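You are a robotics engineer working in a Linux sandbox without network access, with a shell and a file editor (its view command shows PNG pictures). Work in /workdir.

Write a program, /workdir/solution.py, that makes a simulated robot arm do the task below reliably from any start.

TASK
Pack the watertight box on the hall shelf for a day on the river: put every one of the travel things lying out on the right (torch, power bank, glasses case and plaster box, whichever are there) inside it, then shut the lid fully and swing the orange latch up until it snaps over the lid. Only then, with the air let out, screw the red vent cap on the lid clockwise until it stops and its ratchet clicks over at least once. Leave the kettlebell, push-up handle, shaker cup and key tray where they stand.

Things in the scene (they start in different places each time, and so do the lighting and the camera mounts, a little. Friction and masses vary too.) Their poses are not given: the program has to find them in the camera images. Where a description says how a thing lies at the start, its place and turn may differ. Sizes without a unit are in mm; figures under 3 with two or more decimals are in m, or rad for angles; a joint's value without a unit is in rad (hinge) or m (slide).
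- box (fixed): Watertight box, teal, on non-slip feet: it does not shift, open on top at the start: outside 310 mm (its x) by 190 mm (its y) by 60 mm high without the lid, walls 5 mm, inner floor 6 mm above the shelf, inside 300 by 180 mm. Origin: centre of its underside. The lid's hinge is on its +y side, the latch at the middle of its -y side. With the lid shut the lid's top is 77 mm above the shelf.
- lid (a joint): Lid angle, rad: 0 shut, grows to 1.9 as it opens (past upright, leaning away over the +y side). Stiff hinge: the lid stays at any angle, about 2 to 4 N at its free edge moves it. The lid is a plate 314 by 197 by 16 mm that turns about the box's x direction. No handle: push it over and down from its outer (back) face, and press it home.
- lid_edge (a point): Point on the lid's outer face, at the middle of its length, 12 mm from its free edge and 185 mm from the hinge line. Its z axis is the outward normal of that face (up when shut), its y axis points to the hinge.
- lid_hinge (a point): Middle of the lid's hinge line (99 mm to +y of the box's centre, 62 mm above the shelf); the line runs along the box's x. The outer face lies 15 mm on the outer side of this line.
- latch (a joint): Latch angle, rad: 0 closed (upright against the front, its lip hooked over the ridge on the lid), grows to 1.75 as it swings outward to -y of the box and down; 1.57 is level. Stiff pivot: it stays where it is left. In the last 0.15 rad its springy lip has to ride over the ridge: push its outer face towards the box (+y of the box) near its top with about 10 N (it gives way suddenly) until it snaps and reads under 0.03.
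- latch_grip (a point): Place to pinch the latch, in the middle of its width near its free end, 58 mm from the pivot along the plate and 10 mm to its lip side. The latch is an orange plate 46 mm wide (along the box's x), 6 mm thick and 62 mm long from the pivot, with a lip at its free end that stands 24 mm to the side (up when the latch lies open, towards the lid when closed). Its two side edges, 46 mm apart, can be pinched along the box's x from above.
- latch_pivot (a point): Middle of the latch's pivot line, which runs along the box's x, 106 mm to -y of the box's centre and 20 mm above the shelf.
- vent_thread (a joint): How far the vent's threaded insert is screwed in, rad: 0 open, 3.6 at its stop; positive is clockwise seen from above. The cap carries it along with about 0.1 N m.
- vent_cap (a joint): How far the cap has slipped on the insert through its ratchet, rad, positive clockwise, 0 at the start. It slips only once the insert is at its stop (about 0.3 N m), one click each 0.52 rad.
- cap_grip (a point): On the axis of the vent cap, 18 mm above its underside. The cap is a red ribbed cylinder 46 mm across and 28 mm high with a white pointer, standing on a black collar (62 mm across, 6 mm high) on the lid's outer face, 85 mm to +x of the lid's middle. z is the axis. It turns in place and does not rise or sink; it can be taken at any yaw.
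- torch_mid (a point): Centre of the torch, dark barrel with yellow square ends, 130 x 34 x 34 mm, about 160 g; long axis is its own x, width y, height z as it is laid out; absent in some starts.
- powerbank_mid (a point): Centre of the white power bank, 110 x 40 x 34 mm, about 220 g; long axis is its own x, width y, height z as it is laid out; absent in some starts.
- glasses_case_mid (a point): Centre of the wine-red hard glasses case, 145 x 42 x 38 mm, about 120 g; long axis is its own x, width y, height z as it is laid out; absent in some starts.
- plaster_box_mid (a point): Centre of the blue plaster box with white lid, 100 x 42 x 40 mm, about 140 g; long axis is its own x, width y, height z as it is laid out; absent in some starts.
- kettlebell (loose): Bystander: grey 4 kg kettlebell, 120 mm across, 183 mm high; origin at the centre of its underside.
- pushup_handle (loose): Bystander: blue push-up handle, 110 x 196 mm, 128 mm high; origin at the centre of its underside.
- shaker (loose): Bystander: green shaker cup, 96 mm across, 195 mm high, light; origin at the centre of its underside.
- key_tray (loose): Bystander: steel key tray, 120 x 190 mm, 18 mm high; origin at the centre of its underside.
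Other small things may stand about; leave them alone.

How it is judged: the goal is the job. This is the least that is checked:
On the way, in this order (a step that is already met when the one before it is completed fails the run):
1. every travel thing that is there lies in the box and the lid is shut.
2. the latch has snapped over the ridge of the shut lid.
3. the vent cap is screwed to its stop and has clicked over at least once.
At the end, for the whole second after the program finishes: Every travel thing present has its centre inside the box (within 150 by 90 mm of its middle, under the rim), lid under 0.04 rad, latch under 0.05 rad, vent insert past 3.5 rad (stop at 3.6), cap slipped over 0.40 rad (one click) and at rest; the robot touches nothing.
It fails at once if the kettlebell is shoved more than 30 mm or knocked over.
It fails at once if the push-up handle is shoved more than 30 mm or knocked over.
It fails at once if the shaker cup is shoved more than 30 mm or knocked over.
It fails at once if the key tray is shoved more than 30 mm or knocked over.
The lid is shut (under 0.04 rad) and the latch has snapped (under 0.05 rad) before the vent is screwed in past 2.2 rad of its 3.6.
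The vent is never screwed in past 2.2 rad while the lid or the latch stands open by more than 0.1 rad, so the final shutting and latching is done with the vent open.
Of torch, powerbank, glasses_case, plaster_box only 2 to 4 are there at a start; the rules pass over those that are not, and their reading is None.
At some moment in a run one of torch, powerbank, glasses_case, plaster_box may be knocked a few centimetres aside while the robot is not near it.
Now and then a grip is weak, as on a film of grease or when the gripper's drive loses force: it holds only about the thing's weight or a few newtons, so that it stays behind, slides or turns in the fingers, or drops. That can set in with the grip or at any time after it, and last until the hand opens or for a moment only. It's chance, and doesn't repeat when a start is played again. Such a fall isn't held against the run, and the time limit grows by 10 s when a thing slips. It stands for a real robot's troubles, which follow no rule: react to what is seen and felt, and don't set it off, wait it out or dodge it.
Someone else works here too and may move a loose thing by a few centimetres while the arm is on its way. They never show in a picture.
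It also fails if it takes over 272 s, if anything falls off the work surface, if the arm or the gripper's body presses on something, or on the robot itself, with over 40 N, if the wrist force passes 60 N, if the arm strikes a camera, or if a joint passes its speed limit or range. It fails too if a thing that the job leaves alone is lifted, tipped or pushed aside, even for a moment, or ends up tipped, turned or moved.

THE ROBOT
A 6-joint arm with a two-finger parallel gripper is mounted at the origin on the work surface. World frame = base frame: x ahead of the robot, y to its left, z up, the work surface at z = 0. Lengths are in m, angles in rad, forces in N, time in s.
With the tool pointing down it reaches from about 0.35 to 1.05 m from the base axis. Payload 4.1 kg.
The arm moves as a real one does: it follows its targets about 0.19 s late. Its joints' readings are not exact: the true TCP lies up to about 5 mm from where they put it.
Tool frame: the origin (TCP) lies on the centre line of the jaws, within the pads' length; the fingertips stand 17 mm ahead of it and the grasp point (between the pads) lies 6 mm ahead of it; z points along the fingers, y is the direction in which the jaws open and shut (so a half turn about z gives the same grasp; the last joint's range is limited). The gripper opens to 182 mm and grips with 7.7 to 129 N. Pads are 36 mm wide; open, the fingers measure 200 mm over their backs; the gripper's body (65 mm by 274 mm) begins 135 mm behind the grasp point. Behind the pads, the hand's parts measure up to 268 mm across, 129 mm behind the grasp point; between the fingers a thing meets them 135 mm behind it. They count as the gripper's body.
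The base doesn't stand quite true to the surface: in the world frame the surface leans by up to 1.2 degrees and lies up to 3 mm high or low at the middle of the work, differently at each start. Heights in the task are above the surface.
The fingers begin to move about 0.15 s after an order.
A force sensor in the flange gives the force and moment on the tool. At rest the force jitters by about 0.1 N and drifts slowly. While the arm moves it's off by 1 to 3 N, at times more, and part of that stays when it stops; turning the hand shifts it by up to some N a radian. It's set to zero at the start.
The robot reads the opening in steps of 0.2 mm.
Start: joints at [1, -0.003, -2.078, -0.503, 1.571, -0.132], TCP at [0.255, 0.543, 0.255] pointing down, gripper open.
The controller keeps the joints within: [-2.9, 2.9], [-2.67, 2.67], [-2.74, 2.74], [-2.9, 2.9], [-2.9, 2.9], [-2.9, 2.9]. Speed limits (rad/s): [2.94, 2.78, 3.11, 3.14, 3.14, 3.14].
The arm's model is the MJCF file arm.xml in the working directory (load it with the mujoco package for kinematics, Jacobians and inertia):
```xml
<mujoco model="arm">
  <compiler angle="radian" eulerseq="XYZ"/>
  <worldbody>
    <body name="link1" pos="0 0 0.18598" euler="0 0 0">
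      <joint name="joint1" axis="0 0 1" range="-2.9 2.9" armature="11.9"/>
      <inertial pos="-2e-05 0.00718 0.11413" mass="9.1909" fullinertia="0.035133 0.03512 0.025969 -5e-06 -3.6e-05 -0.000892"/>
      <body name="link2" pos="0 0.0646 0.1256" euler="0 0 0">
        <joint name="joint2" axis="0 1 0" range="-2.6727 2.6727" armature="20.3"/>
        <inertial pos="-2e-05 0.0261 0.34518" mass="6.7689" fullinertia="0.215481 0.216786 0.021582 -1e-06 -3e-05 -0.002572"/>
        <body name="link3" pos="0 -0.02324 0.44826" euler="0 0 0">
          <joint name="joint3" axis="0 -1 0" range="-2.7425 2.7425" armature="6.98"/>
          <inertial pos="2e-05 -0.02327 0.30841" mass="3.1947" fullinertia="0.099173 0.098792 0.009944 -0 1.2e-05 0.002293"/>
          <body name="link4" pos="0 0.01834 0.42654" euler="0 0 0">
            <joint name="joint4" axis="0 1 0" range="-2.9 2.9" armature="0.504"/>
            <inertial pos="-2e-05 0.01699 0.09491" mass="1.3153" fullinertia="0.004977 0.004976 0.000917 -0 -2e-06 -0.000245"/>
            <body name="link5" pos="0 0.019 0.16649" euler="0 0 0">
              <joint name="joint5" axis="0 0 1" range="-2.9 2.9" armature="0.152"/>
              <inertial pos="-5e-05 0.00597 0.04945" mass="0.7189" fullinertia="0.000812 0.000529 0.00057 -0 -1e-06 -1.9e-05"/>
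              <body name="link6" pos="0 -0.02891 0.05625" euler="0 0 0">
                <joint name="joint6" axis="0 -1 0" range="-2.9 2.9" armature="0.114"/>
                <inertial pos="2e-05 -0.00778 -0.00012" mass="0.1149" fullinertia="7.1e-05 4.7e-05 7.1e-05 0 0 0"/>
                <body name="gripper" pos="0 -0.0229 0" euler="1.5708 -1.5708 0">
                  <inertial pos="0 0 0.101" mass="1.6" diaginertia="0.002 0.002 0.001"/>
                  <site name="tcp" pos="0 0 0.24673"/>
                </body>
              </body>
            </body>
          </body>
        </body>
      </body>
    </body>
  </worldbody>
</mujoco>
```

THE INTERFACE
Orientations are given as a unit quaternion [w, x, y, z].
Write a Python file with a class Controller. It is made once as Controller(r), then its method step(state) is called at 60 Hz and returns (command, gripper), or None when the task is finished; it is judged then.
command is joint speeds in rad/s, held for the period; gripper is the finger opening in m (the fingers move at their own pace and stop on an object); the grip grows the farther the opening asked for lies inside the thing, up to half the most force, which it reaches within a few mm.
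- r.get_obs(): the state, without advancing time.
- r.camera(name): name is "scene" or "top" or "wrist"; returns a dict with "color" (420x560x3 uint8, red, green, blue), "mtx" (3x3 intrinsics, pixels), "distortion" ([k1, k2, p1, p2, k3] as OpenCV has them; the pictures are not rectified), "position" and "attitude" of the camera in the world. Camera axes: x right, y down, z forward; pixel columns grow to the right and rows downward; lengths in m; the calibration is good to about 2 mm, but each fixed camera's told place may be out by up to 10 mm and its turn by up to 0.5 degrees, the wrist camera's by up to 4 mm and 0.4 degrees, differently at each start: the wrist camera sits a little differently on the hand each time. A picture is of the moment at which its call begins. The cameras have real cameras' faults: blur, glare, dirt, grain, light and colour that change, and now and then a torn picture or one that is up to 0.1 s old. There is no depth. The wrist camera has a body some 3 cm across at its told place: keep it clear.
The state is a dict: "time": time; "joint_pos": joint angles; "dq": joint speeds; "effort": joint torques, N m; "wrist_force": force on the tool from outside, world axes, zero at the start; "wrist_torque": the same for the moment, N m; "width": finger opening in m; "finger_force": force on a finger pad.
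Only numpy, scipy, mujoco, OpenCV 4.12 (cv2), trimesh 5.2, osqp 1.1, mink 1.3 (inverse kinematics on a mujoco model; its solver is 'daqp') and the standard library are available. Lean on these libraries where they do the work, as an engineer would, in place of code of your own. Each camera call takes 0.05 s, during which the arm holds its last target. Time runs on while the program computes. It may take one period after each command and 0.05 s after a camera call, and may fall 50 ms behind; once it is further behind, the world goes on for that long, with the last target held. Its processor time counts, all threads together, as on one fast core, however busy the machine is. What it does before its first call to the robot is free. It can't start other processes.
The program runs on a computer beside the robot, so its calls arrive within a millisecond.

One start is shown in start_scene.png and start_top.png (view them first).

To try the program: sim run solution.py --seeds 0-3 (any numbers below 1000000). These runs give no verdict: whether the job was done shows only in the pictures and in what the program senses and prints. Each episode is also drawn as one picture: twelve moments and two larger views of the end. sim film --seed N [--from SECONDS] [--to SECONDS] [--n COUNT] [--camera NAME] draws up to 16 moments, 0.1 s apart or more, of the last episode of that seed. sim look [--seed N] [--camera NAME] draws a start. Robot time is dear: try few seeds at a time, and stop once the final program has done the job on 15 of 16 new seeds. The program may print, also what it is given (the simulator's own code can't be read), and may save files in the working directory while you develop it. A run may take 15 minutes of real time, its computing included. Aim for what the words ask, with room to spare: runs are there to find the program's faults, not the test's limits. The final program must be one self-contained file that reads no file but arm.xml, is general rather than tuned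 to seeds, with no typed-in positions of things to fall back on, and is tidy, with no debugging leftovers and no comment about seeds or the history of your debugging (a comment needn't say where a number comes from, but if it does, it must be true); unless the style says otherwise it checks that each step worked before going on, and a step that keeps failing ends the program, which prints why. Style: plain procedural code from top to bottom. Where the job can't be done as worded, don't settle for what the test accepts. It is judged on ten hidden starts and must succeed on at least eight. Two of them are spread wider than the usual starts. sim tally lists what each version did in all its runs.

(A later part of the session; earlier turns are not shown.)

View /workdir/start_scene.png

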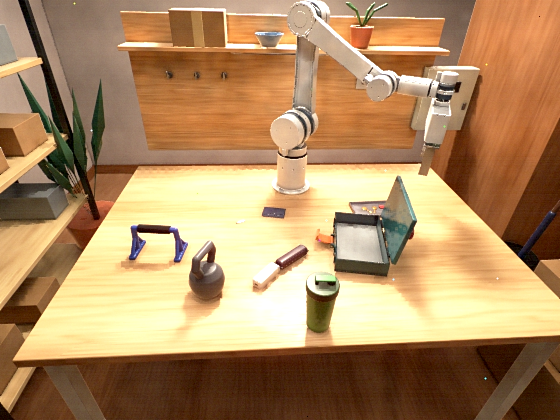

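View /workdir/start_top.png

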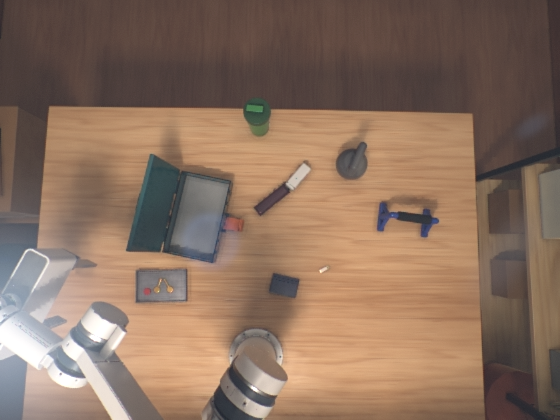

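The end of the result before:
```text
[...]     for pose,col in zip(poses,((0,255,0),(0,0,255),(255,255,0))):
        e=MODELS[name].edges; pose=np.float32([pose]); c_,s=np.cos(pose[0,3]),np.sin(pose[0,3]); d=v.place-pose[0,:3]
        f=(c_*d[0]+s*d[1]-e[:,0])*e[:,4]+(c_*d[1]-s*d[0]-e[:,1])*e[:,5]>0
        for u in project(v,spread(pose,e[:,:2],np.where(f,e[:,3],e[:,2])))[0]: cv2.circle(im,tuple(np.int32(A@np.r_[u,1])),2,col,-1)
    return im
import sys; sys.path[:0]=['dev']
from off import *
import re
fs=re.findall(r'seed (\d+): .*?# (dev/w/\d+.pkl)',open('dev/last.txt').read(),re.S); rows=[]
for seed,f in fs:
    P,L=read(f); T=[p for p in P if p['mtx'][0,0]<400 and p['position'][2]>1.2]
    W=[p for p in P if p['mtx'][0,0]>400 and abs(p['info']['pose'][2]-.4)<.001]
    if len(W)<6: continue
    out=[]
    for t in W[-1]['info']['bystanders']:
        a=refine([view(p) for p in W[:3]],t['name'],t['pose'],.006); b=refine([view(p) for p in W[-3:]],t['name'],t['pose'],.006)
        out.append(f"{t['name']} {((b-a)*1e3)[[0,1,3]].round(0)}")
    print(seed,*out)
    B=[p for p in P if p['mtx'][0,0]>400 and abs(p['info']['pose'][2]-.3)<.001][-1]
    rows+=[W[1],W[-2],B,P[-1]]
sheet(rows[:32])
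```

```bash
cd /workdir && cat dev/last.txt | cut -c1-220; cat dev/inj.py dev/rec.py; ls pics | tail -20; python dev/chk.py
```

```text
seed 20: ran (156.79 s, 9.39 s of it while the program computed)
  peaks (forces smoothed over 0.04 s; joint_speed as a share of its limit): {'wrist_N': 27.24, 'joint_speed': 0.76}; upsets: ['powerbank was moved 26 mm at 34.7 s']
  printed:
    # dev/w/38905992.pkl
      22.2 s  box at [ 0.5601  0.1489  0.     -0.1384], lid open by 1.84 rad
    # [0.0013 0.0023 0.    ] [-0.002  0.005 -0.   ] [-0.0098  0.0133  0.9999] 0.0005 [0.7, 0.66, 0.79, 0.66]
    # shaker [ 0.801 -0.107  0.     0.   ] [0.54, -0.01, 0.0, 0.0]
    # push-up handle [ 0.461 -0.549  0.    -0.036] [0.68, 0.0, 0.07, 0.45]
    # kettlebell [ 0.614 -0.437  0.     0.   ] [0.52, 0.31, 0.59, 0.24]
    # torch [ 0.606 -0.25   0.     6.288] [-0.09, 0.25, 0.31, 0.23]
    # glasses case [ 0.623 -0.271  0.     3.037] [0.79, 0.64, 0.75, 0.31]
    # plaster box [ 0.472 -0.335  0.     2.738] [0.15, -0.27, 0.47, 0.48]
    # power bank [ 0.468 -0.336  0.     2.738] [0.45, -0.27, 0.87, 0.92]
      29.0 s  lying out: glasses case, power bank
    #  inspect power bank 0.94
    #  follow glasses case 0.79 0.81 [-1.  6.  0. 25.]
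    #  follow push-up handle 0.46 0.48 [   0.    6.    0. 3082.]
    #  follow power bank 0.24 0.74 [-24.  17.   0.  25.]
      35.8 s  the power bank has been moved
    #  {'offset': 0, 'yaw': 3.142, 'pitch': 0, 'roll': 0, 'width': 0.04, 'opening': 0.072, 'height': 0.023, 'cost': 0.018, 'room': [0.05, 0.02]}
    #  placed 0.0001 True [ 0.108 -0.     0.029] [0. 0.] 0.115
    #  in box power bank 0.9 [ 0.108 -0.     0.006] True True
    #  follow glasses case 0.81 0.81 [  1.   1.   0. -23.]
    #  inspect glasses case 0.81
    #  {'offset': 0.03, 'yaw': 3.142, 'pitch': -0.4, 'roll': -0.22, 'width': 0.042, 'opening': 0.074, 'height': 0.035, 'cost': 1.191, 'room': [0.05, 0.024]}
    #  follow power bank 0.67 0.72 [ 1.00e+00 -1.00e+01  0.00e+00  6.26e+03]
    #  top sees power bank 0.67
      75.7 s  INJECT drop at [ 0.042 -0.051  0.11 ]
      75.9 s  the glasses case slipped out of the fingers
    #  follow glasses case 0.74 0.81 [   5.   12.    0. 3164.]
    #  inspect glasses case 0.74
    #  in box glasses case 0.82 [0.044 0.006 0.   ] False True
    #  in box power bank 0.91 [ 0.108 -0.     0.006] True True
    # torch [ 0.516 -0.439  0.     0.148] [0.02, 0.0, 0.27, 0.26]
    # glasses case [ 0.675 -0.383  0.     3.066] [-0.15, 0.58, 0.64, 0.05]
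    # plaster box [ 0.326 -0.069  0.     1.586] [0.02, -0.27, -0.27, 0.05]
    # power bank [ 0.328 -0.025  0.     0.027] [0.33, -0.27, -0.22, -0.28]
      85.8 s  lying out: glasses case
    #  follow glasses case 0.61 0.67 [ 16.  -2.   0. -32.]
    #  inspect glasses case 0.61
      89.3 s  no glasses case there
    # torch [ 0.514 -0.578  0.     4.245] [0.0, 0.0, 0.27, 0.29]
    # glasses case [ 0.683 -0.383  0.     3.059] [0.0, 0.64, 0.62, 0.0]
    # plaster box [ 0.915 -0.36   0.     1.546] [0.08, 0.04, -0.27, -0.27]
    # power bank [ 0.408 -0.637  0.     2.362] [0.05, -0.27, -0.27, -0.32]
      93.8 s  lying out: nothing
      93.8 s  in the box: glasses case, power bank
     105.6 s  the lid is shut, its top at 77.3 mm
    #  latch 1.4500000000000006
    #  lean (0, 0) 0.05
    #  centre 0.0472 3.8 0.0006
    #  latch 0.65
    #  lean (0.28, 0) 0.05
    #  face -0.1087 [ 10.   21.1 -10.4]
    #  latch 0.0
     133.9 s  the latch has snapped
    #  felt [-0.0002  0.0003]
    #  centre 0.0484 3.2 0.0012
    #  centre 0.0475 3.8 0.0007
     154.7 s  the cap has turned by 4.86 rad and resisted with 0.30 N m
     154.7 s  done
seed 21: ran (172.69 s, 7.17 s of it while the program computed)
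  peaks (forces smoothed over 0.04 s; joint_speed as a share of its limit): {'wrist_N': 25.21, 'joint_speed': 0.76}; upsets: ['torch knocked at 55.5 s']
  printed:
    # dev/w/42729590.pkl
      21.3 s  box at [0.511  0.1514 0.     0.1197], lid open by 1.69 rad
    # [-0.0009 -0.0009  0.    ] [-0.011 -0.01  -0.   ] [0.0197 0.0094 0.9998] 0.0004 [0.85, 0.83, 0.97, 0.66]
    # shaker [ 0.745 -0.145  0.     0.   ] [0.35, -0.07, -0.15, 0.0]
    # push-up handle [ 0.493 -0.566  0.     2.787] [0.69, 0.0, 0.28, 0.27]
    # kettlebell [ 0.734 -0.31   0.     0.   ] [0.63, 0.75, 0.44, 0.0]
    # torch [ 0.433 -0.189  0.     3.038] [0.68, 0.0, 0.55, 0.87]
    # glasses case [ 0.473 -0.368  0.     0.356] [0.87, 0.0, 0.69, 0.59]
    # plaster box [ 0.559 -0.204  0.     2.778] [0.74, 0.37, 0.88, 0.74]
    # power bank [ 0.322 -0.236  0.     1.398] [-0.32, -0.27, -0.27, -0.29]
      27.9 s  lying out: torch, glasses case, plaster box
    #  inspect torch 0.93
    #  follow glasses case 0.68 0.73 [-11.   1.   0.  10.]
    #  {'offset': 0, 'yaw': 3.142, 'pitch': 0, 'roll': 0, 'width': 0.027, 'opening': 0.059, 'height': 0.023, 'cost': 0.001, 'room': [0.054, 0.05]}
    #  placed -0.0005 True [0.112 0.    0.029] [0. 0.] 0.115
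    #  follow torch 0.61 0.83 [  12.   -9.    0. 6231.]
    #  in box torch 0.83 [ 0.122 -0.01   0.006] True True
    #  inspect plaster box 0.96
    #  {'offset': -0.015, 'yaw': 3.142, 'pitch': 0, 'roll': 0, 'width': 0.042, 'opening': 0.074, 'height': 0.023, 'cost': 0.183, 'room': [0.05, 0.056]}
    #  follow torch 0.53 0.52 [  3.  -1.   0. -54.]
    #  top sees torch 0.53
      73.0 s  INJECT drop at [ 0.05  -0.067  0.118]
      73.4 s  the plaster box slipped out of the fingers
    #  follow plaster box 0.67 0.87 [-1.000e+00  1.200e+01  0.000e+00  6.159e+03]
    #  follow upturned plaster box 0.87 0.24 [-180.  -65.    0. 1180.]
    #  inspect plaster box 0.87
    #  follow torch 0.64 0.64 [ 0.  1.  0. 31.]
    #  follow torch 0.73 0.69 [ 0.  1.  0. 31.]
    #  in box torch 0.73 [ 0.122 -0.01   0.006] True True
    #  in box plaster box 0.87 [ 0.054 -0.012  0.   ] False True
    #  follow glasses case 0.66 0.66 [ 1.  4.  0. 10.]
    #  inspect glasses case 0.66
    #  {'offset': 0, 'yaw': 0, 'pitch': 0, 'roll': -0.11, 'width': 0.042, 'opening': 0.074, 'height': 0.025, 'cost': 0.276, 'room': [0.034, 0.028]}
    #  follow torch 0.54 0.52 [15.  1.  0. 38.]
    #  top sees torch 0.54
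    #  placed 0.0014 True [-0.012 -0.     0.031] [0. 0.] 0.115
    #  follow torch 0.79 0.8 [ 1.  1.  0. -8.]
    #  in box torch 0.79 [ 0.122 -0.01   0.006] True True
    #  follow glasses case 0.72 0.86 [-14.  -2.   0.   6.]
    #  in box glasses case 0.72 [-0.012 -0.     0.006] True True
    #  in box plaster box 0.88 [ 0.054 -0.012  0.   ] False True
    # plaster box [ 0.62  -0.283  0.     1.668] [-0.05, -0.13, -0.09, -0.26]
    # power bank [0.287 0.005 0.    0.865] [0.14, -0.27, -0.27, -0.21]
     113.0 s  lying out: nothing
     113.0 s  in the box: torch, glasses case, plaster box
     124.0 s  the lid is shut, its top at 77.2 mm
    #  latch 1.7250000000000008
    #  lean (0, 0) 0.05
    #  centre 0.0475 4.7 0.0007
    #  latch 0.47500000000000003
    #  lean (0.28, 0) 0.05
    #  face -0.1098 [ 4.9 23.  -2.9]
    #  latch 0.0
     151.7 s  the latch has snapped
    #  felt [-0.0007 -0.0008]
     170.6 s  the cap has turned by 5.01 rad and resisted with 0.29 N m
     170.6 s  done
seed 22: ran (200.62 s, 9.02 s of it while the program computed)
  peaks (forces smoothed over 0.04 s; joint_speed as a share of its limit): {'wrist_N': 25.57, 'joint_speed': 0.76}
  printed:
    # dev/w/38458038.pkl
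      21.7 s  box at [0.4812 0.1351 0.     0.0991], lid open by 1.87 rad
    # [0.003  0.0001 0.    ] [ 0.002  0.003 -0.   ] [0.0098 0.0061 0.9999] 0.002 [0.55, 0.7, 0.69, 0.53]
    # shaker [ 0.768 -0.11   0.     0.   ] [0.61, 0.09, -0.11, 0.0]
    # push-up handle [ 0.523 -0.549  0.     3.096] [0.63, 0.01, 0.51, 0.58]
    # kettlebell [ 0.681 -0.208  0.     0.   ] [0.55, 0.68, 0.55, 0.0]
    # torch [ 0.392 -0.278  0.     0.443] [0.57, 0.0, 0.34, 0.85]
    # glasses case [ 0.835 -0.543  0.     2.244] [0.35, 0.66, 0.03, 0.0]
    # plaster box [ 0.538 -0.244  0.     0.424] [0.75, -0.17, 0.88, 0.86]
    # power bank [ 0.421 -0.154  0.     0.102] [0.65, -0.27, 0.65, 0.86]
      28.4 s  lying out: torch, glasses case, plaster box, power bank
    #  inspect power bank 0.93
    #  follow torch 0.7 0.69 [ 0. -1.  0. -5.]
    #  {'offset': 0, 'yaw': 0, 'pitch': 0, 'roll': 0, 'width': 0.04, 'opening': 0.072, 'height': 0.023, 'cost': 0.0, 'room': [0.036, 0.05]}
    #  placed -0.0005 True [ 0.108 -0.     0.029] [0. 0.] 0.115
    #  in box power bank 0.92 [ 0.108 -0.     0.006] True True
    #  follow torch 0.65 0.65 [ 1.  1.  0. -5.]
    #  inspect torch 0.65
    #  follow torch 0.73 0.73 [-3.  2.  0.  3.]
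    #  {'offset': 0, 'yaw': 0, 'pitch': 0, 'roll': 0, 'width': 0.027, 'opening': 0.059, 'height': 0.023, 'cost': 0.0, 'room': [0.05, 0.05]}
    #  follow power bank 0.77 0.8 [ 8. -5.  0. 12.]
    #  top sees power bank 0.77
      72.3 s  INJECT drop at [-0.124 -0.396  0.117]
      74.1 s  the torch slipped out of the fingers
    #  follow torch 0.2 0.78 [ 15.  17.   0. -30.]
    #  inspect torch 0.78
    #  follow torch 0.76 0.76 [0. 0. 0. 8.]
    #  inspect torch 0.76
    #  follow torch 0.76 0.76 [-3.  1.  0. -8.]
    #  {'offset': 0, 'yaw': 0, 'pitch': 0, 'roll': 0, 'width': 0.027, 'opening': 0.059, 'height': 0.023, 'cost': 0.0, 'room': [0.029, 0.05]}
    #  follow power bank 0.78 0.8 [ 8. -5.  0. 12.]
    #  top sees power bank 0.78
    #  placed -0.0008 True [0.052 0.    0.029] [0. 0.] 0.115
    #  follow torch 0.81 0.81 [ 2. -1.  0. -8.]
    #  in box torch 0.81 [0.052 0.    0.006] True True
    #  in box power bank 0.91 [ 0.108 -0.     0.006] True True
    #  inspect plaster box 0.87
    #  {'offset': 0, 'yaw': 0, 'pitch': 0, 'roll': 0, 'width': 0.042, 'opening': 0.074, 'height': 0.023, 'cost': 0.001, 'room': [0.057, 0.042]}
    #  follow torch 0.62 0.62 [  -6.   -5.    0. -147.]
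    #  top sees torch 0.62
    #  follow power bank 0.8 0.81 [ 7. -4.  0.  3.]
    #  top sees power bank 0.8
    #  placed -0.0007 True [-0.008  0.     0.029] [0. 0.] 0.115
    #  follow torch 0.82 0.82 [ 2. -2.  0. -8.]
    #  in box torch 0.82 [0.052 0.    0.006] True True
    #  in box plaster box 0.93 [-0.008  0.     0.006] True True
    #  in box power bank 0.92 [ 0.108 -0.     0.006] True True
    #  follow glasses case 0.32 0.57 [-81. -71.   0. -86.]
    #  inspect glasses case 0.57
     134.6 s  no glasses case there
    # glasses case [ 0.597 -0.298  0.     2.488] [0.0, 0.43, 0.52, 0.25]
    # plaster box [ 0.407 -0.023  0.     0.03 ] [-0.07, -0.27, -0.21, 0.17]
    # power bank [ 0.315 -0.037  0.     2.498] [0.27, -0.27, -0.27, -0.34]
     139.6 s  lying out: nothing
     139.6 s  in the box: torch, plaster box, power bank
     151.2 s  the lid is shut, its top at 77.2 mm
    #  latch 1.7000000000000006
    #  lean (0, 0) 0.05
    #  centre 0.0506 4.5 0.0023
    #  latch 0.5
    #  lean (0.28, 0) 0.05
    #  face -0.1077 [ 3.8 22.5 -3.7]
    #  latch 0.0
     179.6 s  the latch has snapped
    #  felt [-0.002   0.0013]
     198.6 s  the cap has turned by 4.98 rad and resisted with 0.24 N m
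     198.6 s  done
seed 23: ran (174.11 s, 6.34 s of it while the program computed)
  peaks (forces smoothed over 0.04 s; joint_speed as a share of its limit): {'wrist_N': 34.28, 'joint_speed': 0.76}; upsets: ['glasses_case knocked at 32.9 s', 'torch was moved 27 mm at 34.5 s']
  printed:
    # dev/w/38514866.pkl
      21.6 s  box at [ 0.5046  0.2346  0.     -0.1747], lid open by 1.81 rad
    # [ 0.0032 -0.0008  0.    ] [-0.004  0.008 -0.   ] [-0.005   0.0109  0.9999] 0.0001 [0.8, 0.62, 0.66, 0.7]
    # shaker [ 0.764 -0.07   0.     0.   ] [0.06, 0.69, 0.23, 0.0]
    # push-up handle [ 0.461 -0.592  0.     0.167] [0.37, 0.0, 0.26, 0.55]
    # kettlebell [ 0.73  -0.283  0.     0.   ] [0.3, 0.66, 0.47, 0.0]
    # torch [ 0.518 -0.396  0.     6.109] [0.42, 0.19, 1.01, 0.76]
    # glasses case [ 0.452 -0.218  0.     1.575] [0.73, 0.0, 0.97, 1.05]
    # plaster box [ 0.365 -0.566  0.     1.566] [-0.03, -0.27, -0.27, 0.0]
    # power bank [ 0.271 -0.541  0.    -0.007] [-0.23, -0.27, -0.27, -0.2]
      28.5 s  lying out: torch, glasses case
    #  follow glasses case -0.07 0.82 [-31. -40.   0.   4.]
    #  inspect glasses case 0.82
    #  follow glasses case 0.26 1.04 [-13. -14.   0. -28.]
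      35.5 s  the glasses case has been moved
    #  {'offset': 0, 'yaw': 3.142, 'pitch': 0, 'roll': 0, 'width': 0.042, 'opening': 0.074, 'height': 0.023, 'cost': 0.001, 'room': [0.05, 0.05]}
    #  placed -0.0004 True [0.104 0.    0.029] [0. 0.] 0.115
    #  follow glasses case 0.75 0.75 [-2.000e+00  5.000e+00  0.000e+00  6.301e+03]
    #  in box glasses case 0.75 [0.104 0.    0.006] True True
    #  follow torch -0.06 1.07 [22. 18.  0. -9.]
    #  inspect torch 1.07
    #  {'offset': 0, 'yaw': 0, 'pitch': 0, 'roll': 0, 'width': 0.027, 'opening': 0.059, 'height': 0.023, 'cost': 0.0, 'room': [0.05, 0.021]}
    #  follow glasses case 0.76 0.76 [ 3.000e+00 -0.000e+00  0.000e+00  6.294e+03]
    #  top sees glasses case 0.76
      74.7 s  INJECT drop at [ 0.13  -0.52   0.117]
      76.6 s  the torch slipped out of the fingers
    #  follow torch -0.33 0.97 [-5.000e+00  5.500e+01  0.000e+00  6.182e+03]
    #  inspect torch 0.97
    #  inspect torch 1.05
    #  {'offset': 0, 'yaw': 0, 'pitch': 0, 'roll': 0, 'width': 0.027, 'opening': 0.059, 'height': 0.023, 'cost': 0.0, 'room': [0.05, 0.066]}
    #  follow glasses case 0.76 0.76 [ 2.000e+00 -0.000e+00  0.000e+00  6.287e+03]
    #  top sees glasses case 0.76
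    #  placed -0.0003 True [ 0.044 -0.     0.029] [0. 0.] 0.115
    #  follow torch 0.67 0.67 [ 0.000e+00 -1.000e+00  0.000e+00  6.276e+03]
    #  in box torch 0.67 [ 0.044 -0.     0.006] True True
    #  follow glasses case 0.66 0.66 [-2.000e+00  5.000e+00  0.000e+00  6.308e+03]
    #  in box glasses case 0.66 [0.104 0.    0.006] True True
    # plaster box [ 0.365 -0.586  0.     1.578] [-0.03, -0.27, -0.27, -0.0]
    # power bank [0.267 0.158 0.    0.265] [0.33, -0.27, -0.27, -0.27]
     112.2 s  lying out: nothing
     112.2 s  in the box: torch, glasses case
     123.6 s  the lid is shut, its top at 77.3 mm
    #  latch 1.7000000000000006
    #  lean (0, 0) 0.05
    #  centre 0.0477 -3.5 -0.0008
    #  centre 0.0472 -3.5 -0.0006
    #  latch 0.325
    #  lean (0.28, 0) 0.05
    #  face -0.1105 [ 16.9  20.  -21.3]
    #  latch 0.0
     151.9 s  the latch has snapped
    #  felt [ 0.0019 -0.0015]
    #  centre 0.0504 4.4 0.0022
     172.0 s  the cap has turned by 5.13 rad and resisted with 0.32 N m
     172.0 s  done
seed 20 drawn, picture: /workdir/pics/film_46_20.png
seed 21 drawn, picture: /workdir/pics/film_46_21.png
seed 22 drawn, picture: /workdir/pics/film_46_22.png
seed 23 drawn, picture: /workdir/pics/film_46_23.png
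4 run

_rng=np.random.default_rng(); _stow=stow; _n=[0]; _inj={}
def stow(thing,grasp):
    _n[0]+=1
    if _n[0] in _WHICH: _inj.update(t=bot.state['time']+_rng.uniform(*_WHEN),mode=_rng.choice(_MODES),on=False)
    yield from _stow(thing,grasp)
    _inj.clear()
_cmd=command
def command(pose):
    if _inj and bot.state['time']>_inj['t'] and bot.squeeze:
        if not _inj['on']: _inj['on']=True; say(f"INJECT {_inj['mode']} at {in_box_frame(tcp()).round(3)}")
        if _inj['mode']=='weak': bot.squeeze=.9
        else:
            for v,o in _cmd(pose): yield v,bot.state['width']+.0004
            return
    yield from _cmd(pose)

import pickle as _pk, traceback as _tb
_Base=Controller; _mv=make_view; _f=[]
def make_view(shots,hidden):
    c=shots[-1]
    if not _f:
        nm='dev/w/%08d.pkl'%abs(c['position'][0]*1e8); _f.append(open(nm,'wb',0)); print('#',nm)
    a,b,d=[s['color'] for s in shots]
    med=np.maximum(np.minimum(a,b),np.minimum(np.maximum(a,b),d))
    if _f[0].tell()<60e6: _pk.dump(dict(c,color=med,hidden=hidden,t=bot.state['time'],level=bot.level.copy(),origin=bot.origin.copy(),info={k:([vars(t).copy() for t in v] if k in('things','bystanders') else v) for k,v in vars(bot).items() if k in('box','mount','things','bystanders','top_shift','pose','lid','latch')}),_f[0])
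    return _mv(shots,hidden)
class Controller:
    def __init__(s,r): s.c=_Base(r)
    def step(s,st):
        try: o=s.c.step(st)
        except Exception: print(_tb.format_exc()[-1200:]); o=None
        if _f: _pk.dump(np.float32(np.r_[st['time'],bot.pose,tcp(),st['wrist_force'],st['wrist_torque'],st['width'],st['finger_force'],bot.opening,st['joint_pos']]),_f[0])
        return o
film_46_20.png
film_46_21.png
film_46_22.png
film_46_23.png
look_1.png
look_10.png
look_11.png
look_12.png
look_2.png
look_3.png
look_4.png
look_5.png
look_6.png
look_7.png
look_8.png
look_9.png
part_0_13.png
part_1_1.png
part_2_1.png
part_3_1.png
20 shaker [ 1. -2.  0.] push-up handle [ 1. -1.  5.] kettlebell [-3.  0.  0.]
21 push-up handle [ 2.  0. 15.] kettlebell [-1.  0.  0.]
22 shaker [-0.  1.  0.] push-up handle [ 1. -1. 36.] kettlebell [0. 1. 0.]
23 shaker [-1. -1.  0.] push-up handle [0. 1. 0.] kettlebell [-1. -1.  0.]
```

View /workdir/m0.png

View /workdir/pics/film_46_22.png

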